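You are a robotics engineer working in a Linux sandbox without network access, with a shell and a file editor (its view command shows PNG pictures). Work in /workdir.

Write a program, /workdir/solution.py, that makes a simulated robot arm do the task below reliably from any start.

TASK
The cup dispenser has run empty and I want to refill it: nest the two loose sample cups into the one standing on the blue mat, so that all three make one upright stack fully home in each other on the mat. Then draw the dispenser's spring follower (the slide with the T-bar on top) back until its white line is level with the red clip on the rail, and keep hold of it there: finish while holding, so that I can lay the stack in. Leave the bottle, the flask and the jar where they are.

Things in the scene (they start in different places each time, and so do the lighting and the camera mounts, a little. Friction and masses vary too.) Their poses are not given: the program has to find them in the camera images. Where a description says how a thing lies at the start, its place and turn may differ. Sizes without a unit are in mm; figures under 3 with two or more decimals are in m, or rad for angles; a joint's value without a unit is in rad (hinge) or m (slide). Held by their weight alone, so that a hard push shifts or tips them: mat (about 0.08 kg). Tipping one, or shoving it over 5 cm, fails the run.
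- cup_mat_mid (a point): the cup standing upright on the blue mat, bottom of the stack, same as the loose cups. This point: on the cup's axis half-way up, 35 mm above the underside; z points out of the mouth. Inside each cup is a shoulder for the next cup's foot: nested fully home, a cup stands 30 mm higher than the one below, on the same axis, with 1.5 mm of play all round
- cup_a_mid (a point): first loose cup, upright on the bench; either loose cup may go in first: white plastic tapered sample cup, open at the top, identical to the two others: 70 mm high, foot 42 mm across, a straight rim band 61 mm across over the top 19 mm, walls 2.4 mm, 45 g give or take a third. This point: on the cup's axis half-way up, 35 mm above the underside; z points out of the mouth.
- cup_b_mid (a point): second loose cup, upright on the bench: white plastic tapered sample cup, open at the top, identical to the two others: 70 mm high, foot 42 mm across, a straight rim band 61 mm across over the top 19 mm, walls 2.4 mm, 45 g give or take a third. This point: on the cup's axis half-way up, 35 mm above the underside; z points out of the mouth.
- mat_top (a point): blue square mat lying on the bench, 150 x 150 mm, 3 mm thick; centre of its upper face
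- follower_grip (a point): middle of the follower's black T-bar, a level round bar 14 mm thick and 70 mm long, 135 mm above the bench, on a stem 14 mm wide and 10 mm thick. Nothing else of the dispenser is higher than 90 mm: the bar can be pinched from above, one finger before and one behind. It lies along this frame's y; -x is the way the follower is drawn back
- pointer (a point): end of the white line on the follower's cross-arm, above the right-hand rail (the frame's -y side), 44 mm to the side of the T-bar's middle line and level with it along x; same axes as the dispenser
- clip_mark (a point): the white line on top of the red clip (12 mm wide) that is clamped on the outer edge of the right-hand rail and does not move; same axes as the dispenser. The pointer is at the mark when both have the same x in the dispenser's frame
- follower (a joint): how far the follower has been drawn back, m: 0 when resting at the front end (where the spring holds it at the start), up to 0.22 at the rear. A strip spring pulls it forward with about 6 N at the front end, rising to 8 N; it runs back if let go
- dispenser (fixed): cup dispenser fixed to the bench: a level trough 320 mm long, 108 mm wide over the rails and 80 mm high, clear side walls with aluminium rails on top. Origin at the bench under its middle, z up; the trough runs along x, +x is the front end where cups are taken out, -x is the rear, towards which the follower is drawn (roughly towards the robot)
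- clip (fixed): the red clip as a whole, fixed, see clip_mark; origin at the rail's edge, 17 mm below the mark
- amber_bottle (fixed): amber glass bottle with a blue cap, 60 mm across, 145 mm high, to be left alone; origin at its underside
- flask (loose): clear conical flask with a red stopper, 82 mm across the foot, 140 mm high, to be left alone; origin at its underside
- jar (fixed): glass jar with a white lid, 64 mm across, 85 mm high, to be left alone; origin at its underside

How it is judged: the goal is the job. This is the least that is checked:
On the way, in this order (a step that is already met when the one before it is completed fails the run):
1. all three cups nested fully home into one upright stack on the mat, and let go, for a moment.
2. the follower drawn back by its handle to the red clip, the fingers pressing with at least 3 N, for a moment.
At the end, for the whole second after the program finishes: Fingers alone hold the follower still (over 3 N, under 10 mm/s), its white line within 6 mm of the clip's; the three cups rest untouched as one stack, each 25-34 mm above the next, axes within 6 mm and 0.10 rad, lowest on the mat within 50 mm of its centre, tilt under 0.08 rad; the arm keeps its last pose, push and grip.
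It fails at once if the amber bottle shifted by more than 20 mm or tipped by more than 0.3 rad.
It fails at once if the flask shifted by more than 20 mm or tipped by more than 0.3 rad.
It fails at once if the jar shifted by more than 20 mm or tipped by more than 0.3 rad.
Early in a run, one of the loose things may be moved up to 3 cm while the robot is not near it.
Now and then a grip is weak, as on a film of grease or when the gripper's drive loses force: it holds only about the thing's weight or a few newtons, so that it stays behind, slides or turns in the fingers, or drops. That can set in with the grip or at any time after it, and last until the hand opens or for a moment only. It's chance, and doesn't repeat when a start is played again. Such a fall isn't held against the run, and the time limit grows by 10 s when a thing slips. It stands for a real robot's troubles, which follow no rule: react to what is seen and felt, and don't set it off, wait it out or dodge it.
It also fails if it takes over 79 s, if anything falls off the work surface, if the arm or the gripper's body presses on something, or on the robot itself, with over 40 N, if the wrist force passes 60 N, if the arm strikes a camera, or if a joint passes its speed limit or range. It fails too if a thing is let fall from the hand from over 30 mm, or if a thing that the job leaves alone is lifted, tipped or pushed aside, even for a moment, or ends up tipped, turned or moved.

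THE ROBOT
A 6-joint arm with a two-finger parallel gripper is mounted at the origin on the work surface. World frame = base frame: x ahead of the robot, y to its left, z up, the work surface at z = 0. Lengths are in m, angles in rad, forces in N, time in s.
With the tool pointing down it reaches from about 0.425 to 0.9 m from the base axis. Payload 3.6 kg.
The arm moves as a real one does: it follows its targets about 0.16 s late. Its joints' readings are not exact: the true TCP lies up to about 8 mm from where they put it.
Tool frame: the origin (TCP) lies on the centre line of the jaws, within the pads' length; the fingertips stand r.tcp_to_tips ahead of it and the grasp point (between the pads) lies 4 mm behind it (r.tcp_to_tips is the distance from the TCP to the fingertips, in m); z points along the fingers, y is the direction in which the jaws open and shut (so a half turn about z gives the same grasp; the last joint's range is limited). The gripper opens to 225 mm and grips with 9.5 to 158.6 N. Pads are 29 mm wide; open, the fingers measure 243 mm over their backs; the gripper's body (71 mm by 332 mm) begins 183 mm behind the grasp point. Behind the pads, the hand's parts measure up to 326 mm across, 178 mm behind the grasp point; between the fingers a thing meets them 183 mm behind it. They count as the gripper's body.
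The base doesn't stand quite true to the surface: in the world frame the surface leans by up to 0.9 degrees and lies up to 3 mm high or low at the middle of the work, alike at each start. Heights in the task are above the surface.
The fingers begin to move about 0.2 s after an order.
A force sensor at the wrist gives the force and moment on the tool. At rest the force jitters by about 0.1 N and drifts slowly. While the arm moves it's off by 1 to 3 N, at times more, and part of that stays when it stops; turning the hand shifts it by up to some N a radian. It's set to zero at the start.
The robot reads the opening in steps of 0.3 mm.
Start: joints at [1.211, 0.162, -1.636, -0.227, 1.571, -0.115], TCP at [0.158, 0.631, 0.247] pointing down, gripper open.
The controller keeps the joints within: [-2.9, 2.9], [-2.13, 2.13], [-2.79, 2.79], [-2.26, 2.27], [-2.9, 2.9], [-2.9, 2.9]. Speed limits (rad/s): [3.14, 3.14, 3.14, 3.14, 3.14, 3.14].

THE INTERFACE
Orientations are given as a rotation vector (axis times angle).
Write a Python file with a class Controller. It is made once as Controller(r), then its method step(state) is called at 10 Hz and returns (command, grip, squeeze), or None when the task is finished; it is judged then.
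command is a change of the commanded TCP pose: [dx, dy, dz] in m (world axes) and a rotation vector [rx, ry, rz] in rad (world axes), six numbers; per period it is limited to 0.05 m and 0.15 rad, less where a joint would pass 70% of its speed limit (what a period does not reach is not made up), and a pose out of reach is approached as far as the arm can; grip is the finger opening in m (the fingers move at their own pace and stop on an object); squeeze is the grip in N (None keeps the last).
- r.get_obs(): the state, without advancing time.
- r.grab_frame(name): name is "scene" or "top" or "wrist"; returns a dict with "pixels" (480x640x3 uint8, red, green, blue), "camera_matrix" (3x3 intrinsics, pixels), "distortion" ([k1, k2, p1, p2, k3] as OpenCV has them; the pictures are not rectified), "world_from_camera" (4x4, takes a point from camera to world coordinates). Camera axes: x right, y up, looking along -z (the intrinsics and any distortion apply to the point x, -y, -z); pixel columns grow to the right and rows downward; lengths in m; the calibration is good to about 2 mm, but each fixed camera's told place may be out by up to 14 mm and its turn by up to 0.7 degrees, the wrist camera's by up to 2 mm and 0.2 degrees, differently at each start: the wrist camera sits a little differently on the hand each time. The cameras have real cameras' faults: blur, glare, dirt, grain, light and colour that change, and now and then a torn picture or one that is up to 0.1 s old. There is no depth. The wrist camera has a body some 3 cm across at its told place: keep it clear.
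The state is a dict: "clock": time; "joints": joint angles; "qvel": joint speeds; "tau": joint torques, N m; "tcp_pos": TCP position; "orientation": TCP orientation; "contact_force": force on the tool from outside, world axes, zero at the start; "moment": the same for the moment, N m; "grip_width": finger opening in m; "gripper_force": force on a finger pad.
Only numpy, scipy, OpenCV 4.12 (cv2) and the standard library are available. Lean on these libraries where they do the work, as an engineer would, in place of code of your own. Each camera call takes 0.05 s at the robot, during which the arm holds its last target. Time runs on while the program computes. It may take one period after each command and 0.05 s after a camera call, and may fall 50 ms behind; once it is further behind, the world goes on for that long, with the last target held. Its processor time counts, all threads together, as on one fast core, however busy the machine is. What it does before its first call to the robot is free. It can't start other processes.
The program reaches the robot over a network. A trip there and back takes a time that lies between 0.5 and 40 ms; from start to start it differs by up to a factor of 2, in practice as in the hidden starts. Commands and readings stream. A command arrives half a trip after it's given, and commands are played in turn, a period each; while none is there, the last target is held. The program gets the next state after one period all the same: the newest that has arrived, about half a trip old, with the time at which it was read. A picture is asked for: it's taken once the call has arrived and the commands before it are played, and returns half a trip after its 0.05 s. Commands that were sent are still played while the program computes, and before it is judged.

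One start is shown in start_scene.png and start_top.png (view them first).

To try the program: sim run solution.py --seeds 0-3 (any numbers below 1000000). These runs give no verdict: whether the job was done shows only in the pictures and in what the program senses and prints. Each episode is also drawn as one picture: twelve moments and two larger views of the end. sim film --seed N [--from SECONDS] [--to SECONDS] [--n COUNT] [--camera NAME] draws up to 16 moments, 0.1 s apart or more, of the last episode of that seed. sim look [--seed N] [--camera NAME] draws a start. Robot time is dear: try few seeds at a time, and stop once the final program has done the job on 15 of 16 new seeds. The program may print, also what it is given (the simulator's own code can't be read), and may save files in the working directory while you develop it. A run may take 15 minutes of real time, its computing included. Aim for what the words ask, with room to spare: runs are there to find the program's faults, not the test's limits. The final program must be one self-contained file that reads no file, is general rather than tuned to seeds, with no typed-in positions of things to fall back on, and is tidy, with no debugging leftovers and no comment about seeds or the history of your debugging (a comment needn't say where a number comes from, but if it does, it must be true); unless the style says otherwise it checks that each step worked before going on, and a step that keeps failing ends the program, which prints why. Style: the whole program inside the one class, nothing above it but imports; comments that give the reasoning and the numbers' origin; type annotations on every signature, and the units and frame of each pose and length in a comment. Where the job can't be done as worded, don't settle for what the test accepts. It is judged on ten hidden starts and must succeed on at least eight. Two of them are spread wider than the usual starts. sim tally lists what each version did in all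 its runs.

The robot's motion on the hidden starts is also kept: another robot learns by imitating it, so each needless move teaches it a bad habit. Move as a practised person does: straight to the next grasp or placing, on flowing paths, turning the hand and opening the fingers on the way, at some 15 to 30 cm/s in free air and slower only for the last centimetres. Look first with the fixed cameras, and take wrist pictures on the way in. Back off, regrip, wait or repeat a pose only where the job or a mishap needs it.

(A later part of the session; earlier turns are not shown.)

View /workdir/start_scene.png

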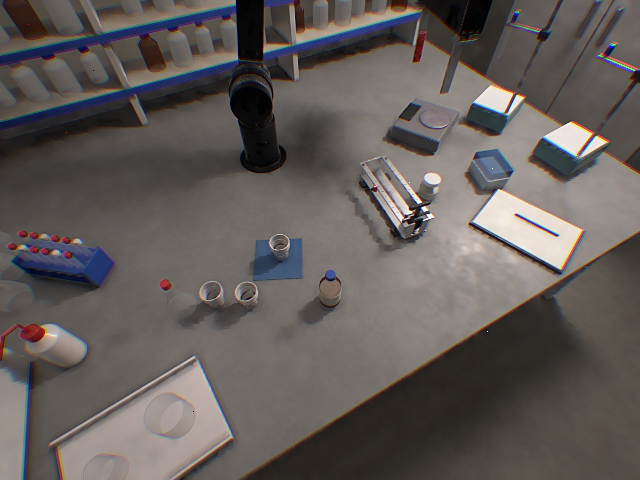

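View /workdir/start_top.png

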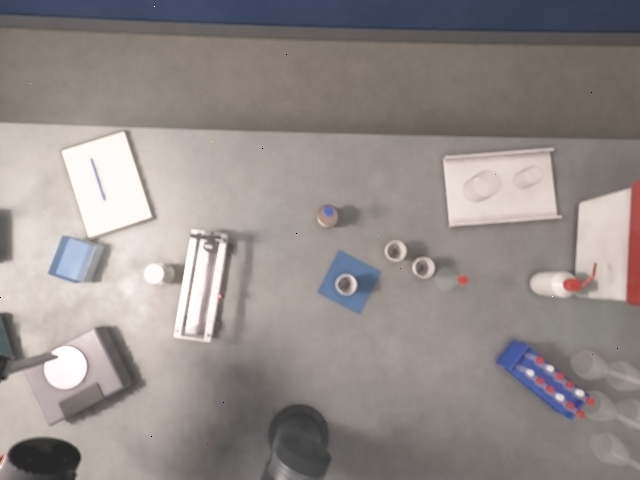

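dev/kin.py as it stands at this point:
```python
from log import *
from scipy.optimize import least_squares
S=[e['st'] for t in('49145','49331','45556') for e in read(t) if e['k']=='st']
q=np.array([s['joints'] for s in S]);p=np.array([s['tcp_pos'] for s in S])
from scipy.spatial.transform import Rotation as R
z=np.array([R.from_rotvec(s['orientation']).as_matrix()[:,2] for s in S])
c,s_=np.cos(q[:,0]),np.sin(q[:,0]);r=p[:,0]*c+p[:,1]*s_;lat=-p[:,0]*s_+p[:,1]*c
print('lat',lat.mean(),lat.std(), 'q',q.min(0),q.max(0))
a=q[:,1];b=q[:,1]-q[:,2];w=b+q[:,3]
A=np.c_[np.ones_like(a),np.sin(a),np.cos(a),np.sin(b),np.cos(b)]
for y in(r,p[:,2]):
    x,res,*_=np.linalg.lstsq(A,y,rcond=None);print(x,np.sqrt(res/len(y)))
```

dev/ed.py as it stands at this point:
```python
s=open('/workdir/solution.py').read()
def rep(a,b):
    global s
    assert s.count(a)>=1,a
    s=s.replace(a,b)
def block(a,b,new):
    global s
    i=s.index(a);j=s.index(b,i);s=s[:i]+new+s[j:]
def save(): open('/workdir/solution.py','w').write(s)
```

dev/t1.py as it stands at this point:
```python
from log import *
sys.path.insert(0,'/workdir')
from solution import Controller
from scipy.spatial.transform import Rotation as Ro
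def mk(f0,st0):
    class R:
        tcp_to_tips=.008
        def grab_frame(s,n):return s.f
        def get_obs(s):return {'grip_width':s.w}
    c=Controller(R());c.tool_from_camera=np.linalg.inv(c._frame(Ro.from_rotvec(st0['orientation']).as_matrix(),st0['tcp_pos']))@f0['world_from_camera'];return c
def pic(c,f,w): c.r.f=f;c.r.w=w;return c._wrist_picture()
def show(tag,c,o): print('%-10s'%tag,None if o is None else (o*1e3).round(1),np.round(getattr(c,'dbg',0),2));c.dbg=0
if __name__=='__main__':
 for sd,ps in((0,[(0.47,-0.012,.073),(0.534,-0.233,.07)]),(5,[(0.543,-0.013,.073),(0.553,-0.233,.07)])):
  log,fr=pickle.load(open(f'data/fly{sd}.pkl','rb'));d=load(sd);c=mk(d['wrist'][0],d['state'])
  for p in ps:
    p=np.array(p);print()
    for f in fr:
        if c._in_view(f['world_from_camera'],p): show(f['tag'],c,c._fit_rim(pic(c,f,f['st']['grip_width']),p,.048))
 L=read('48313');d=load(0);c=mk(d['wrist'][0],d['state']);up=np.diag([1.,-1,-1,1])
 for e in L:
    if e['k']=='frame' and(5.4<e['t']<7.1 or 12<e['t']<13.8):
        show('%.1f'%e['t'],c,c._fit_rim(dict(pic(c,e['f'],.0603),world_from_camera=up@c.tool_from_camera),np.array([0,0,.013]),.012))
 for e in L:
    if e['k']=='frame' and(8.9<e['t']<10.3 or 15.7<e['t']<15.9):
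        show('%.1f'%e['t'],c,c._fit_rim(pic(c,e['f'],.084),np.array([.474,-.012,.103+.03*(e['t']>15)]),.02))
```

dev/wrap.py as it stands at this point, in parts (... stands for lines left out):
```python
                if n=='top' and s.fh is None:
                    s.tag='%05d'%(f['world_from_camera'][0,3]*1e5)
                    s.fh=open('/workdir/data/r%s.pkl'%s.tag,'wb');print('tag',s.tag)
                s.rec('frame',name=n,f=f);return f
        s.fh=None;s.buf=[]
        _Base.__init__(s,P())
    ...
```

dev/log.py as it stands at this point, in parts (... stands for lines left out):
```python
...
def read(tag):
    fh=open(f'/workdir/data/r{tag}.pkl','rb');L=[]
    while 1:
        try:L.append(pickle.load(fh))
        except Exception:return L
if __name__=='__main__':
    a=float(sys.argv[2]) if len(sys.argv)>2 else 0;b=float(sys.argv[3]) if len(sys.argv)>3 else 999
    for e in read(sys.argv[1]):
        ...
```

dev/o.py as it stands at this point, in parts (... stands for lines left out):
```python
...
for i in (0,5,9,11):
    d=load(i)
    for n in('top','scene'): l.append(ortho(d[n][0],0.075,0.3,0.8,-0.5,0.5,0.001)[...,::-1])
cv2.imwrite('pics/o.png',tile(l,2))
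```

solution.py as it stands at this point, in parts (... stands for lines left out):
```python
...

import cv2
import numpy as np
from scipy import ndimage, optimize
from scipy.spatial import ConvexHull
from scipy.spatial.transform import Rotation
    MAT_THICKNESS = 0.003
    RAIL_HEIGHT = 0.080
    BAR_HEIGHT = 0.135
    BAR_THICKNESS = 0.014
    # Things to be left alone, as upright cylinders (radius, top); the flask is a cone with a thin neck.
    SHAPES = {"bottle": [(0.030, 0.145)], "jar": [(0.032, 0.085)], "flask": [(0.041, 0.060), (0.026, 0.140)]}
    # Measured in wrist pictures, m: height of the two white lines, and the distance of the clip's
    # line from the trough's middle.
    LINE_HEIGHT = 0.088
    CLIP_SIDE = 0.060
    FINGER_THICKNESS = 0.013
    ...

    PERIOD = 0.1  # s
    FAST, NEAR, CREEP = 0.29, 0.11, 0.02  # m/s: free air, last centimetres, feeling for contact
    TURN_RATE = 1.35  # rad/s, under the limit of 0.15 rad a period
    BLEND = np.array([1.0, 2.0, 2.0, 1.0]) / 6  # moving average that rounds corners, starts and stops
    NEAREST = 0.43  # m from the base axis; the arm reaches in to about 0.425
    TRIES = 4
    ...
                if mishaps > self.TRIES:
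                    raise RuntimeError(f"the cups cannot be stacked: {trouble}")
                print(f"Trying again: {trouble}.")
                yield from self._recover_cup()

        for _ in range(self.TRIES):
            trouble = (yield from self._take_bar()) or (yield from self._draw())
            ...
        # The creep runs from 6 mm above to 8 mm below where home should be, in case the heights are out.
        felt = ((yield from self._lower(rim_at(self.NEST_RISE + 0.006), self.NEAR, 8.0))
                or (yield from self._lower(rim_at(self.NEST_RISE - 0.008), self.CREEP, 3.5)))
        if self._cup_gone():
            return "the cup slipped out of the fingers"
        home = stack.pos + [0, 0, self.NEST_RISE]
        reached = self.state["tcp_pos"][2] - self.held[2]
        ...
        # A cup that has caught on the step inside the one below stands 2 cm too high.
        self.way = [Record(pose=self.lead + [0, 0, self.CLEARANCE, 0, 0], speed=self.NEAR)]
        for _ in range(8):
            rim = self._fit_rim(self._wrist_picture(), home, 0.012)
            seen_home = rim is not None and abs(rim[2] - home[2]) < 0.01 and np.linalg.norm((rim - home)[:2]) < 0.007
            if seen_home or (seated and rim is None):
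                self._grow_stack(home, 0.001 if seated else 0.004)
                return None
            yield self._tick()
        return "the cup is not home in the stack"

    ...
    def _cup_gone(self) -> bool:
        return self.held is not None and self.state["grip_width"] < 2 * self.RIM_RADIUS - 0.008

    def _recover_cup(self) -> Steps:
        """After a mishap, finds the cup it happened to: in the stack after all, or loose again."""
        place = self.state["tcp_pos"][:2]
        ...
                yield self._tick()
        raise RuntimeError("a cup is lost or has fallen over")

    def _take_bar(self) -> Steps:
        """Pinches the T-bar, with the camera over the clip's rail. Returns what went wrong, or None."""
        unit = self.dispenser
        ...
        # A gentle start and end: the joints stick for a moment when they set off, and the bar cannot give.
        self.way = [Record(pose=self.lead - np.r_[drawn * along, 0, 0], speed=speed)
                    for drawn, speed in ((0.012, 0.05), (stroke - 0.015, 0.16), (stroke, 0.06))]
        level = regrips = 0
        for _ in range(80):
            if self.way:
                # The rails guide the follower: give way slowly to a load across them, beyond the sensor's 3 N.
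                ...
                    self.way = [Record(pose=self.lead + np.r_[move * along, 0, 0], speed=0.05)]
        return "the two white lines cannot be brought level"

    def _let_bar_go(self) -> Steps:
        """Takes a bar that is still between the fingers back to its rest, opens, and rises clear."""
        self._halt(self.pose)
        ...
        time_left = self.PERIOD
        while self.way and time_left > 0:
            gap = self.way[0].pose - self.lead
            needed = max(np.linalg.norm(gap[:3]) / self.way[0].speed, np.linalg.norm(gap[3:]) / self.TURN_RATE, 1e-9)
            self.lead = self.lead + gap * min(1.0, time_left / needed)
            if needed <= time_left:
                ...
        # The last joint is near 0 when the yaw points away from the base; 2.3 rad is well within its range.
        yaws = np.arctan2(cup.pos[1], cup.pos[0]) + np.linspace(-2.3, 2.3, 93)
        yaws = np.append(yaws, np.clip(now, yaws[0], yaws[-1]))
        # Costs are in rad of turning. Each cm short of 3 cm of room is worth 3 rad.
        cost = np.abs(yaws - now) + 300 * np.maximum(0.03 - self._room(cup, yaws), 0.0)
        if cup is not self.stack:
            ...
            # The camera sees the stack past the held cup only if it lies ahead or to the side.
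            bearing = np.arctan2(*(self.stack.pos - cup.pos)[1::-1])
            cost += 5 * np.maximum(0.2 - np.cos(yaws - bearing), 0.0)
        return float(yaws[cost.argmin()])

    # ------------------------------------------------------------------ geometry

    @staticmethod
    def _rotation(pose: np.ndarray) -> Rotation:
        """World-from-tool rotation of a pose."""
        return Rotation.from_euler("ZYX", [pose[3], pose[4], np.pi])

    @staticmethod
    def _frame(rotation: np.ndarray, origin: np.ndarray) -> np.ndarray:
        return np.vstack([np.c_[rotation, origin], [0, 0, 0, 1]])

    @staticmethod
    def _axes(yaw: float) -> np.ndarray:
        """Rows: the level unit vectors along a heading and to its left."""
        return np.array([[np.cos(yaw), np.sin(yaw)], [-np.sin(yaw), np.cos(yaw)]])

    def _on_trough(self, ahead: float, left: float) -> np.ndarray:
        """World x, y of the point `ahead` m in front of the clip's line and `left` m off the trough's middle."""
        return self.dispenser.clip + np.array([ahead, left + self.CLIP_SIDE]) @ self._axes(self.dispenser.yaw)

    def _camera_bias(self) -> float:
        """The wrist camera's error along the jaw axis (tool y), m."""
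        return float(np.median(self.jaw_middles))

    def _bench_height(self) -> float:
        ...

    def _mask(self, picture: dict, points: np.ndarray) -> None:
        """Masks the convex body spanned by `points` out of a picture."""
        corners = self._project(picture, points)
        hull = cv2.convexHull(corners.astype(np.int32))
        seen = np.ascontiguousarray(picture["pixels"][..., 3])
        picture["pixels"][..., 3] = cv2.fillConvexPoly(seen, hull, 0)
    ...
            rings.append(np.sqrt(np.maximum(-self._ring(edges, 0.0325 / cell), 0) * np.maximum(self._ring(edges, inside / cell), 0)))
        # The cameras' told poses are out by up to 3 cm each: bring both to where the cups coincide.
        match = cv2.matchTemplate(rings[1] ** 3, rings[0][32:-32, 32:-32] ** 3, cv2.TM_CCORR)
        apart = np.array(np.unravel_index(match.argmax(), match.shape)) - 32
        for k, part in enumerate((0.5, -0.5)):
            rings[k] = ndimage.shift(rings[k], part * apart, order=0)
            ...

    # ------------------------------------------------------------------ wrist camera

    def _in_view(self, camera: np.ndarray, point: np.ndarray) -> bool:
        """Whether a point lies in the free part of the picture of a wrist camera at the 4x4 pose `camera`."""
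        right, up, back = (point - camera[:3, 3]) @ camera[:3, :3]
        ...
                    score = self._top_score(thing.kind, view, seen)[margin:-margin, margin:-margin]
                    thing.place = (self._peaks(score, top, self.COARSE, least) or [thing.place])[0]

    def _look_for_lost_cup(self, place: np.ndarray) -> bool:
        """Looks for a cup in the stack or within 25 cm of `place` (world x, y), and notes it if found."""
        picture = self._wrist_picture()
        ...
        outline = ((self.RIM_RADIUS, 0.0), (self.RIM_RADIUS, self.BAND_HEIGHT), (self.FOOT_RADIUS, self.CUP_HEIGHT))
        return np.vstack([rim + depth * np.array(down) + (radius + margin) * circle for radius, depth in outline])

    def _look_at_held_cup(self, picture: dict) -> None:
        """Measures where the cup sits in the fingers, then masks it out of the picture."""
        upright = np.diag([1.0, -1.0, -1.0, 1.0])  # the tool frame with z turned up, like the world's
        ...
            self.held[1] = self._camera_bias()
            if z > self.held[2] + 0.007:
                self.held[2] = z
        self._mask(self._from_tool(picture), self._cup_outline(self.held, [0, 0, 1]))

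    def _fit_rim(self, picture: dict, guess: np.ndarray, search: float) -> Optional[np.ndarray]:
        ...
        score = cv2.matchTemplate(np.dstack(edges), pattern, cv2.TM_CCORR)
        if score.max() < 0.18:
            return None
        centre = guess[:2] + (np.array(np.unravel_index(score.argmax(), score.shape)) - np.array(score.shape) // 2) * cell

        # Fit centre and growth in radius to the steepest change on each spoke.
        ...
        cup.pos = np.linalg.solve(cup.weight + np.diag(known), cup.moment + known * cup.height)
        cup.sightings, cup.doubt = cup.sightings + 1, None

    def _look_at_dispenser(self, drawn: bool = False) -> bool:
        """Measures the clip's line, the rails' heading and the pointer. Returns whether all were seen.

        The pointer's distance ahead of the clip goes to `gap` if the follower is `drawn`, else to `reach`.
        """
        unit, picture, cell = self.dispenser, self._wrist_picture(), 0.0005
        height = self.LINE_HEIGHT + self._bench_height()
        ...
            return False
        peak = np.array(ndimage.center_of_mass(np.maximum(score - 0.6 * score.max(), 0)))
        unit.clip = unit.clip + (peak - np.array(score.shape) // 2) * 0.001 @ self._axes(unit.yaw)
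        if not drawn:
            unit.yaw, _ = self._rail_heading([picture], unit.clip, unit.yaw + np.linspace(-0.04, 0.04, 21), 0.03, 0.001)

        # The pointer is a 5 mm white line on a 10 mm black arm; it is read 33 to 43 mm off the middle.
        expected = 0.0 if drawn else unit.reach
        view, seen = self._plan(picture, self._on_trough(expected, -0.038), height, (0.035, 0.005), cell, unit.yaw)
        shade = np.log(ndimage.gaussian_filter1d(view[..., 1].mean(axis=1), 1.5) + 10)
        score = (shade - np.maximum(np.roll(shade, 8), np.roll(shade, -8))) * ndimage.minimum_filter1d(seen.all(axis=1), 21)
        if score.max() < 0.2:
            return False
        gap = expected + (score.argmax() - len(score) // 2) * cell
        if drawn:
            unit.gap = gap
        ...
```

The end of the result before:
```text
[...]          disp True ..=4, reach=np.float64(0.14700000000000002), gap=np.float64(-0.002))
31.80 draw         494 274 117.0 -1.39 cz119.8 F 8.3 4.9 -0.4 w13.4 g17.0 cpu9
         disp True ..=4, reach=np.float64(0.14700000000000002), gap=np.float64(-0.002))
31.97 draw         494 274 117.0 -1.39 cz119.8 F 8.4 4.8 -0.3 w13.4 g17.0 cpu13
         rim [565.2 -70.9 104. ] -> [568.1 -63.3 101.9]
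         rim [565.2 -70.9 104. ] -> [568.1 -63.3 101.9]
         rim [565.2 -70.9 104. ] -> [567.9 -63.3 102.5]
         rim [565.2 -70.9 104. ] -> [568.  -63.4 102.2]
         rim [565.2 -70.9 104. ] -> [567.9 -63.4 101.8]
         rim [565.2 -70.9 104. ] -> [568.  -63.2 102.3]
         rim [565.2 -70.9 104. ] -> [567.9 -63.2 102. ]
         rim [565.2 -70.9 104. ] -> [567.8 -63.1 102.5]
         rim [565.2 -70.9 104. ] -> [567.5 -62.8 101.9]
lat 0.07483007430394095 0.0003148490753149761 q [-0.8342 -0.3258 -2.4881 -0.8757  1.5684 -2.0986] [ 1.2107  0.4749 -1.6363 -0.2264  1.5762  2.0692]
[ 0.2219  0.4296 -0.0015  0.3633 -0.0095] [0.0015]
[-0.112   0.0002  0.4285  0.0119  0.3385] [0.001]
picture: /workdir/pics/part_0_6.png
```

```bash
cd /workdir; cat >> dev/kin.py <<'E'
def fk(x):
    h,l1,l2,l3,L,o2,o3,o4=x;A=a+o2;B=b+o3;W=w+o4
    r_=l1*np.sin(A)+l2*np.sin(B)+l3*np.sin(W)+L*np.cos(W)
    z_=h+l1*np.cos(A)+l2*np.cos(B)+l3*np.cos(W)-L*np.sin(W)
    return np.r_[r_-r,z_-p[:,2]]
f=least_squares(fk,[.33,.43,.35,.22,.45,0,0,0]);print(f.x,np.std(f.fun),w.std())
E
python3 dev/kin.py
```

```text
lat 0.07483007430394095 0.0003148490753149761 q [-0.8342 -0.3258 -2.4881 -0.8757  1.5684 -2.0986] [ 1.2107  0.4749 -1.6363 -0.2264  1.5762  2.0692]
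[ 0.2219  0.4296 -0.0015  0.3633 -0.0095] [0.0015]
[-0.112   0.0002  0.4285  0.0119  0.3385] [0.001]
[ 0.2799  0.4294  0.3445  0.1205  0.4333  0.      0.     -0.2939] 5.135363141432433e-07 0.004179521925948966
```

```bash
cd /workdir/dev; python3 - <<'E'
from ed import *
rep("from scipy import ndimage, optimize","from scipy import linalg, ndimage, optimize")
rep("    BAR_THICKNESS = 0.014\n","""    BAR_THICKNESS = 0.014
    # A fallen cup rests on its foot and on its band's lower edge, so its mouth points up by
    # atan(9.5 / 51) rad and the middle of its band is this high, m.
    LYING_TILT = 0.184
    LYING_HEIGHT = 0.0316
""")
rep("                yield from self._recover_cup()\n","                yield from self._recover_cup(cup.pos[:2])\n")
rep("""            rim = self._fit_rim(self._wrist_picture(), home, 0.012)
            seen_home = rim is not None and abs(rim[2] - home[2]) < 0.01 and np.linalg.norm((rim - home)[:2]) < 0.007
            if seen_home or (seated and rim is None):
                self._grow_stack(home, 0.001 if seated else 0.004)
                return None
""","""            rim = self._fit_rim(self._wrist_picture(), home, 0.015)
            if rim is not None and abs(rim[2] - home[2]) < 0.01:
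                self._grow_stack(np.r_[rim[:2], home[2]], 0.001 if seated else 0.004)
                return None
            if rim is None and seated:  # the fingers' shadow can hide the rim; the touch was at the right depth
                self._grow_stack(home, 0.001)
                return None
""")
block("    def _recover_cup","    def _take_bar",'''    def _recover_cup(self, origin: np.ndarray) -> Steps:
        """After a mishap to the cup that stood at `origin` (x, y), finds it in the stack or makes it a loose cup again."""
        place = self.state["tcp_pos"][:2]
        self._halt(self.pose)
        for _ in range(self.TRIES):
            # Fingers that have shut on nothing may be inside the cup, so they rise before they open.
            if self.state["grip_width"] > 2 * self.RIM_RADIUS - 0.008:
                yield from self._open(self.CUP_OPENING, 2 * self.RIM_RADIUS)
            self.held = None
            yield from self._move(self.lead + [0, 0, 0.05, 0, 0], 0.18)
            self.opening = self.CUP_OPENING
            yield from self._move(np.r_[self.lead[:4], 0.0], self.NEAR)
            fallen = yield from self._search(place)
            if fallen is None:
                return
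            print("The cup has fallen over: standing it up.")
            yield from self._stand_up(fallen, origin)
            place = self.state["tcp_pos"][:2]
        raise RuntimeError("a fallen cup cannot be stood up")

    def _search(self, place: np.ndarray) -> Steps:
        """Looks for a lost cup around `place` (x, y). Returns its x, y and heading if it lies on its side, else None."""
        # First from where the hand is, then from higher up and set back, to have the place mid-picture.
        ahead = self._axes(self.pose[3])[0]
        for height in (None, 0.21, 0.32):
            if height:
                self.way = self._route(np.r_[self._within_reach(place - 0.06 * ahead), height, self.pose[3], 0.0])
            yield from self._settle()
            for _ in range(2):
                picture = self._wrist_picture()
                if self._note_standing_cup(picture, place):
                    return None
                fallen = self._fit_fallen_cup(picture, place, 0.24) if height else None
                if fallen is not None:
                    return fallen
                yield self._tick()
        raise RuntimeError("a cup is lost")

    def _stand_up(self, fallen: np.ndarray, origin: np.ndarray) -> Steps:
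        """Takes a fallen cup (x, y of its band's middle, heading of its mouth) and stands it at `origin` (x, y)."""
        bench, seen = self._bench_height(), 0
        grasp, _ = self._plan_righting(fallen, origin)

        def look() -> None:
            nonlocal fallen, seen
            if not self.way:
                picture = self._wrist_picture()
                self._mask_known_things(picture)
                found = self._fit_fallen_cup(picture, fallen[:2], 0.06)
                if found is not None:  # it may still be rolling
                    seen, fallen = seen + 1 if np.linalg.norm(found[:2] - fallen[:2]) < 0.003 else 0, found

        if not (yield from self._travel(lambda: np.r_[fallen[:2], bench + 0.14, grasp[3], 0.0], look, lambda: seen >= 2)):
            return
        grasp, release = self._plan_righting(fallen, origin)
        yield from self._move(np.r_[grasp[:2], bench + 0.12, grasp[3:]], self.NEAR)
        if (yield from self._lower(grasp, self.NEAR, 10.0)) or not (yield from self._close(2 * self.RIM_RADIUS)):
            return
        # The cup reaches no farther from the TCP, whichever way it is turned, than if it hung by its rim.
        self.held = np.zeros(3)
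        yield from self._move(np.r_[grasp[:2], bench + 0.1, grasp[3:]], 0.18)
        yield from self._move(np.r_[grasp[:2], bench + 0.18, grasp[3], 0.0], 0.18)
        self.way = self._route(np.r_[release[:2], bench + 0.18, release[3], 0.0])
        self.way.append(Record(pose=release + [0, 0, 0.06, 0, 0], speed=self.NEAR))
        while self.way and not self._cup_gone():
            yield self._tick()
        if self._cup_gone():
            self._halt(self.pose)
        elif not (yield from self._lower(release + [0, 0, 0.008, 0, 0], self.NEAR, 8.0)):
            yield from self._lower(release - [0, 0, 0.012, 0, 0], self.CREEP, 3.5)

    def _plan_righting(self, fallen: np.ndarray, origin: np.ndarray) -> tuple[np.ndarray, np.ndarray]:
        """Poses to grasp a fallen cup by its band and to release it at `origin` (x, y).

        The hand leans over the mouth for the grasp and the other way for the release. The cup is put
        down 0.17 rad short of upright, far from the 0.57 rad (foot radius over half its height) that tips it.
        """
        swing, bench = np.pi / 2 - self.LYING_TILT - 0.17, self._bench_height()
        band = self.CUP_HEIGHT - self.BAND_HEIGHT / 2
        standing = np.r_[origin, bench + band * np.cos(0.17) + self.FOOT_RADIUS * np.sin(0.17)]
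        azimuth = np.arctan2(fallen[1], fallen[0])
        plans = []
        for side in (1, -1):  # the camera on the mouth's side or on the foot's
            yaw = azimuth + (fallen[2] + (side < 0) * np.pi - azimuth + np.pi) % (2 * np.pi) - np.pi
            for lean in (0.6, 0.45, 0.3, 0.15):
                grasp = np.r_[fallen[:2], bench + self.LYING_HEIGHT, yaw, side * lean]
                room = self._slack(grasp)
                for turn in np.arange(-3.0, 3.1, 0.5):
                    release = np.r_[standing, yaw + turn, side * (lean - swing)]
                    slack = min(room, self._slack(release))
                    plans.append((slack, min(slack, 0.03) - 0.002 * (abs(turn) + abs(yaw - self.pose[3])), grasp, release))
        slack, _, grasp, release = max(plans, key=lambda plan: plan[1])
        if slack < 0:
            raise RuntimeError("a cup has fallen where the hand cannot get at it")
        return grasp, release

    def _slack(self, pose: np.ndarray) -> float:
        """How far, in m, a leaning pose is from the nearest obstacle or limit of the arm."""
        rotation = self._rotation(pose)
        body = [[x, y, z] for x in (-0.036, 0.036) for y in np.linspace(-0.166, 0.166, 11) for z in (-0.178, -0.22, -0.27)]
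        fingers = [[0.0, y, z] for y in (-0.056, 0.056) for z in np.linspace(0.0, -0.16, 7)]
        camera = self.tool_from_camera[:3, 3] + [0.015, 0.0, 0.015]
        points, things = pose[:3] + rotation.apply([*body, *fingers, camera]), self._obstacles()
        beside = np.linalg.norm(points[:, None, :2] - things[:, :2], axis=-1) - things[:, 2]
        gap = np.maximum(beside, points[:, None, 2] - things[:, 3]).min()
        # Arm lengths fitted to logged joint angles and TCP positions: the shoulder is 0.28 m high, the
        # wrist 0.38 m behind the TCP, and joint 4 another 0.241 m back, square to the fingers.
        down = rotation.apply([0, 0, 1])
        wrist = pose[:3] - 0.38 * down
        radius = np.linalg.norm(wrist[:2])
        link = np.array([-down[2], down[:2] @ wrist[:2] / radius])
        stretch = np.linalg.norm([radius, wrist[2] - 0.28] - 0.241 * link / np.linalg.norm(link))
        twist = abs(pose[3] - np.arctan2(wrist[1], wrist[0]))
        return float(min(gap, stretch - 0.2, 0.72 - stretch, radius - 0.28, 0.2 * (2.45 - twist)))

''')
rep("        if self._cup_gone():\n            return \"the cup slipped out","        if self._cup_gone():\n            return \"the cup slipped out")
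block("        level = regrips = 0\n","    def _let_bar_go",'''        level = regrips = still = 0
        aimed = False
        for _ in range(100):
            if self.way:
                # The rails guide the follower: give way slowly to a load across them, beyond the sensor's 3 N.
                load = self.state["contact_force"] - idle
                load -= along * (load @ along)
                self._shift(np.r_[2e-5 * (load - np.clip(load, -3.0, 3.0)), 0, 0])
            yield self._tick()
            still = still + 1 if self._at_rest() else 0
            to_go = (self.state["tcp_pos"][:2] - unit.clip) @ along[:2]
            if not self._firm(self.BAR_THICKNESS):
                # The front finger still hooks the bar, so the grip can be renewed on the spot.
                print("The grip on the bar has weakened: gripping again.")
                way, self.way, level, regrips = self.way, [], 0, regrips + 1
                yield from self._open(self.state["grip_width"] + 0.014, self.state["grip_width"])
                if regrips > self.TRIES or not (yield from self._close(self.BAR_THICKNESS)):
                    return "the bar slipped out of the fingers"
                self.way = way
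            elif self.way and not aimed and to_go < 0.06:
                # One picture of both lines on the way sets where to stop.
                aimed = True
                if self._look_at_dispenser(to_go):
                    self.way[-1].pose[:3] += along * ((unit.tcp - self.way[-1].pose[:3]) @ along - unit.gap)
            elif still >= 2 and self._look_at_dispenser(0.0):
                # Half the 6 mm allowed; the joints' friction swallows a correction much under that.
                level = level + 1 if abs(unit.gap) <= 0.003 else 0
                if level == 2:
                    return None
                if level == 0:
                    self.way = [Record(pose=self.lead - np.r_[unit.gap * along, 0, 0], speed=0.05)]
                    yield from self._settle()
                    still = -2
        return "the two white lines cannot be brought level"

''')
rep('''    def _look_at_dispenser(self, drawn: bool = False) -> bool:''','''    def _look_at_dispenser(self, gap: Optional[float] = None) -> bool:''')
rep("""        The pointer's distance ahead of the clip goes to `gap` if the follower is `drawn`, else to `reach`.
""","""        The pointer's distance ahead of the clip, m, is noted as the dispenser's `reach` while the follower
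        is at rest. For a drawn follower, pass the distance expected: it is then noted as `gap`.
""")
rep("        if not drawn:\n","        if gap is None:\n")
rep("expected = 0.0 if drawn else unit.reach","expected = unit.reach if gap is None else gap")
block("        gap = expected + (score","XXXX","") if 0 else None
i=s.index("        gap = expected + (score")
import ed
ed.s=ed.s[:ed.s.index("        gap = expected + (score")]+'''        found = expected + (score.argmax() - len(score) // 2) * cell
        if gap is None:
            unit.sightings = unit.sightings + 1 if abs(found - unit.reach) < 0.004 else 1
            unit.reach = found
        else:
            unit.gap = found
            unit.tcp = (picture["world_from_camera"] @ np.linalg.inv(self.tool_from_camera))[:3, 3]
        return True
'''
block("    def _look_for_lost_cup","    def _look_at_held_cup",'''    def _note_standing_cup(self, picture: dict, place: np.ndarray) -> bool:
        """Looks for one more cup in the stack or standing within 24 cm of `place` (x, y). Returns whether there is one."""
        # In the stack it is either home or has caught on the step at the bottom of the rim band.
        for rise in (self.NEST_RISE, self.CUP_HEIGHT - self.BAND_HEIGHT):
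            guess = self.stack.pos + [0, 0, rise]
            rim = self._fit_rim(picture, guess, 0.02)
            if rim is not None and abs(rim[2] - guess[2]) < 0.01:
                if rise == self.NEST_RISE:
                    self._grow_stack(rim, 0.004)
                else:
                    self.loose.append(self._cup(rim))
                return True
        self._mask_known_things(picture)
        guess = np.r_[place, self._bench_height() + self.CUP_HEIGHT]
        rim = self._fit_rim(picture, guess, 0.24)
        if rim is not None:  # once more from near by, where the slant of the view is right
            rim = self._fit_rim(picture, np.r_[rim[:2], guess[2]], 0.01)
        if rim is None or abs(rim[2] - guess[2]) > 0.015:
            return False
        if any(np.linalg.norm((rim - cup.pos)[:2]) < 0.045 for cup in [self.stack, *self.loose]):
            return False
        self.loose.append(self._cup(np.r_[rim[:2], guess[2]], 0.002))
        return True

    def _mask_known_things(self, picture: dict) -> None:
        """Masks the standing cups and the other things nearby out of a wrist picture."""
        eye = picture["world_from_camera"][:3, 3]
        for x, y, radius, top in self._obstacles():
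            if np.hypot(x - eye[0], y - eye[1]) < 0.45:
                self._mask(picture, np.array([self._circle(np.array([x, y, z]), self.UP, radius) for z in (0.0, top)]))

    def _fit_fallen_cup(self, picture: dict, place: np.ndarray, search: float) -> Optional[np.ndarray]:
        """Matches a lying cup's outline within `search` m of `place`: x, y of its band's middle, heading of its mouth."""
        eye, height = picture["world_from_camera"][:3, 3], self._bench_height() + self.LYING_HEIGHT
        found = np.r_[place, 0.0]
        # All round on a coarse plan, then twice more finely, as the outline changes with the viewpoint.
        for cell, reach, turns in ((0.003, search, np.arange(36) * np.pi / 18), (0.0015, 0.021, np.arange(36) * np.pi / 18),
                                   (0.001, 0.008, np.linspace(-0.2, 0.2, 17))):
            middle, border = np.r_[found[:2], height], round(0.078 / cell)
            edges = np.dstack(self._edges(*self._plan(picture, middle, height, (reach + border * cell,) * 2, cell)))
            matches = []
            for heading in found[2] + turns:
                axis = np.r_[np.cos(self.LYING_TILT) * self._axes(heading)[0], np.sin(self.LYING_TILT)]
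                rays = self._cup_outline(middle + axis * self.BAND_HEIGHT / 2, axis, 0.0) - eye
                cells = border + ((eye + rays * (height - eye[2]) / rays[..., 2:]) - middle)[..., 1::-1] / cell
                shape = np.zeros((2 * border + 1,) * 2, np.float32)
                for part in cells.reshape(2, -1, 2):  # band and taper
                    cv2.fillConvexPoly(shape, cv2.convexHull(np.round(part).astype(np.int32)), 1.0)
                pattern = np.dstack([cv2.Sobel(shape, -1, 0, 1), cv2.Sobel(shape, -1, 1, 0)])
                score = cv2.matchTemplate(edges, pattern / np.linalg.norm(pattern, axis=2).sum(), cv2.TM_CCORR)
                matches.append((score.max(), *(middle[:2] + self._best_cell(score) * cell), heading))
            best, *found = max(matches)
        self.dbg = best
        return np.array(found) if best > 0.4 else None

''')
block("    def _in_view","    def _in_view","")
rep("self._cup_outline(self.held, [0, 0, 1])","self._cup_outline(self.held, -self.UP, 0.002)")
rep("centre = guess[:2] + (np.array(np.unravel_index(score.argmax(), score.shape)) - np.array(score.shape) // 2) * cell","centre = guess[:2] + self._best_cell(score) * cell")
rep("apart = np.array(np.unravel_index(match.argmax(), match.shape)) - 32","apart = self._best_cell(match)")
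rep("    @staticmethod\n    def _peaks",'''    @staticmethod
    def _best_cell(score: np.ndarray) -> np.ndarray:
        """Row and column of the highest score, counted from the middle."""
        return np.array(np.unravel_index(score.argmax(), score.shape)) - np.array(score.shape) // 2

    @staticmethod
    def _peaks''')
rep("    def _on_trough",'''    @staticmethod
    def _circle(centre: np.ndarray, axis: np.ndarray, radius: float) -> np.ndarray:
        """24 points on a circle square to `axis`."""
        turn = np.linspace(0, 2 * np.pi, 24, endpoint=False)
        return centre + radius * np.c_[np.cos(turn), np.sin(turn)] @ linalg.null_space(axis[None]).T

    def _cup_outline(self, rim: np.ndarray, mouth: np.ndarray, margin: float) -> np.ndarray:
        """The circles that end a cup's band and taper, `margin` m oversize, from its rim's centre and the way it opens."""
        circles = ((self.RIM_RADIUS, 0.0), (self.RIM_RADIUS, self.BAND_HEIGHT),
                   (self.RIM_RADIUS - self.CUP_WALL, self.BAND_HEIGHT), (self.FOOT_RADIUS, self.CUP_HEIGHT))
        return np.array([self._circle(rim - depth * mouth, mouth, radius + margin) for radius, depth in circles])

    def _within_reach(self, place: np.ndarray) -> np.ndarray:
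        """`place` (x, y), moved outwards if it is too near the base."""
        return place * max(1.0, self.NEAREST / np.linalg.norm(place))

    def _on_trough''')
rep("        corners = self._project(picture, points)\n","        corners = self._project(picture, points).reshape(-1, 2)\n")
rep("    TRIES = 4\n","    TRIES = 4\n    UP = np.array([0.0, 0.0, 1.0])\n")
rep("np.linalg.norm(gap[3:]) / self.TURN_RATE, 1e-9)","*np.abs(gap[3:]) / self.TURN_RATES, 1e-9)")
rep("    TURN_RATE = 1.35  # rad/s, under the limit of 0.15 rad a period\n","    # Yaw and pitch, rad/s: together under the limit of 0.15 rad a period. Pitching swings the whole wrist.\n    TURN_RATES = np.array([1.35, 0.55])\n")
block("        # Costs are in rad of turning","        return float(yaws[cost",'''        # Costs are in s. A turn is nearly free as far as it fits into the trip, and each cm short of
        # 3 cm of room counts as 2 s.
        turning = np.abs(yaws - now) / self.TURN_RATES[0]
        trip = np.linalg.norm(cup.pos[:2] - self.lead[:2]) / self.FAST
        cost = 0.3 * turning + np.maximum(turning - 0.7 * trip, 0.0) + 200 * np.maximum(0.03 - self._room(cup, yaws), 0.0)
        if cup is not self.stack:
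            # The turn for the T-bar is still to come.
            cost += 0.35 * np.abs(yaws - (self.dispenser.yaw - np.pi / 2)) / self.TURN_RATES[0]
            # The camera sees the stack past the held cup only if it lies ahead or to the side.
            bearing = np.arctan2(*(self.stack.pos - cup.pos)[1::-1])
            cost += np.maximum(0.2 - np.cos(yaws - bearing), 0.0)
''')
save()
E
cd ..; python3 - <<'E'
s=open('dev/wrap.py').read()
s=s.replace("s.rec('frame',name=n,f=f)","s.rec('frame',name=n,f=dict(f,pixels=cv2.imencode('.jpg',f['pixels'],[1,96])[1]))")
s+="""    def _fit_fallen_cup(s,*a):
        o=_Base._fit_fallen_cup(s,*a);s.rec('msg',m='fallen %s %s'%(o,getattr(s,'dbg',0)));return o
    def _plan_righting(s,*a):
        o=_Base._plan_righting(s,*a);s.rec('msg',m='plan %s %s slack %.3f %.3f'%(o[0].round(3),o[1].round(3),s._slack(o[0]),s._slack(o[1])));return o
"""
open('dev/wrap.py','w').write(s)
s=open('dev/log.py').read()
s=s.replace("        try:L.append(pickle.load(fh))\n        except Exception:return L","        try:L.append(pickle.load(fh))\n        except Exception:return L\n        if L[-1]['k']=='frame' and L[-1]['f']['pixels'].ndim<3:L[-1]['f']['pixels']=cv2.imdecode(L[-1]['f']['pixels'],1)")
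open('dev/log.py','w').write(s)
E
cp data/r47504.pkl data/r00001.pkl; cat > dev/t2.py <<'E'
from t1 import *
import time
from types import SimpleNamespace as N
L=read('00001');d=load(9);c=mk(d['wrist'][0],d['state']);c.r.grab_frame=lambda n:d[n][0];c._survey();del c.r.grab_frame
c.stack.pos=np.array([.463,-.234,.072]);c.loose=[c._cup(np.array([.5225,-.385,.069]))];c.pose=np.array([.5,-.2,.2,1.47,0])
l=[]
for e in L:
    if e['k']=='frame' and e['f'] and e['name']=='wrist' and (e['t']<3 or 7.8<e['t']<11 or 19<e['t']) and len(l)<12:
        p=pic(c,e['f'],.086);c._mask_known_things(p);t=time.time();o=c._fit_fallen_cup(p,np.array([.493,-.245]),.24);print('%.1f'%e['t'],o,c.dbg,time.time()-t)
        im=(p['pixels'][...,2::-1]*np.where(p['pixels'][...,3:]>0,1,.6)).astype(np.uint8).copy()
        if o is not None:
            ax=np.r_[np.cos(.184)*c._axes(o[2])[0],np.sin(.184)];f=o
            for q in c._project(p,c._cup_outline(np.r_[o[:2],.0306]+ax*.0095,ax,0)).reshape(-1,2):cv2.circle(im,(int(q[0]+.5),int(q[1]+.5)),0,(0,0,255))
        l.append(im[:340])
t=time.time();print(c._plan_righting(f,np.array([.619,-.286])),time.time()-t)
cv2.imwrite('pics/o.png',tile(l,3))
E
python3 dev/t2.py
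```

View /workdir/pics/o.png

```text
0.0 None 0.0 0.3723921775817871
7.9 None 0.2573235 0.372222900390625
8.1 None 0.23780072 0.381683349609375
9.1 [ 0.617  -0.31    5.4855] 0.70990765 0.33402156829833984
9.4 [ 0.617  -0.31    5.4855] 0.73341584 0.3885214328765869
9.8 [ 0.617  -0.3105  5.4855] 0.7711426 0.4606211185455322
10.1 [ 0.618  -0.3105  5.5105] 0.7737322 0.35976386070251465
10.5 [ 0.618  -0.3115 11.7937] 0.789179 0.37793564796447754
10.8 [ 0.6875 -0.4655  1.5458] 0.41502672 0.34889912605285645
19.8 [ 0.6875 -0.4745  9.6243] 0.4126758 0.3147273063659668
20.0 [ 0.719  -0.4715  6.2832] 0.4594082 0.36960530281066895
21.1 [ 0.688  -0.4645  1.5458] 0.41644913 0.3846888542175293
(array([ 0.688 , -0.4645,  0.0306,  1.5458,  0.6   ]), array([ 0.619 , -0.286 ,  0.0622,  1.5458, -0.6168])) 0.05081820487976074
```

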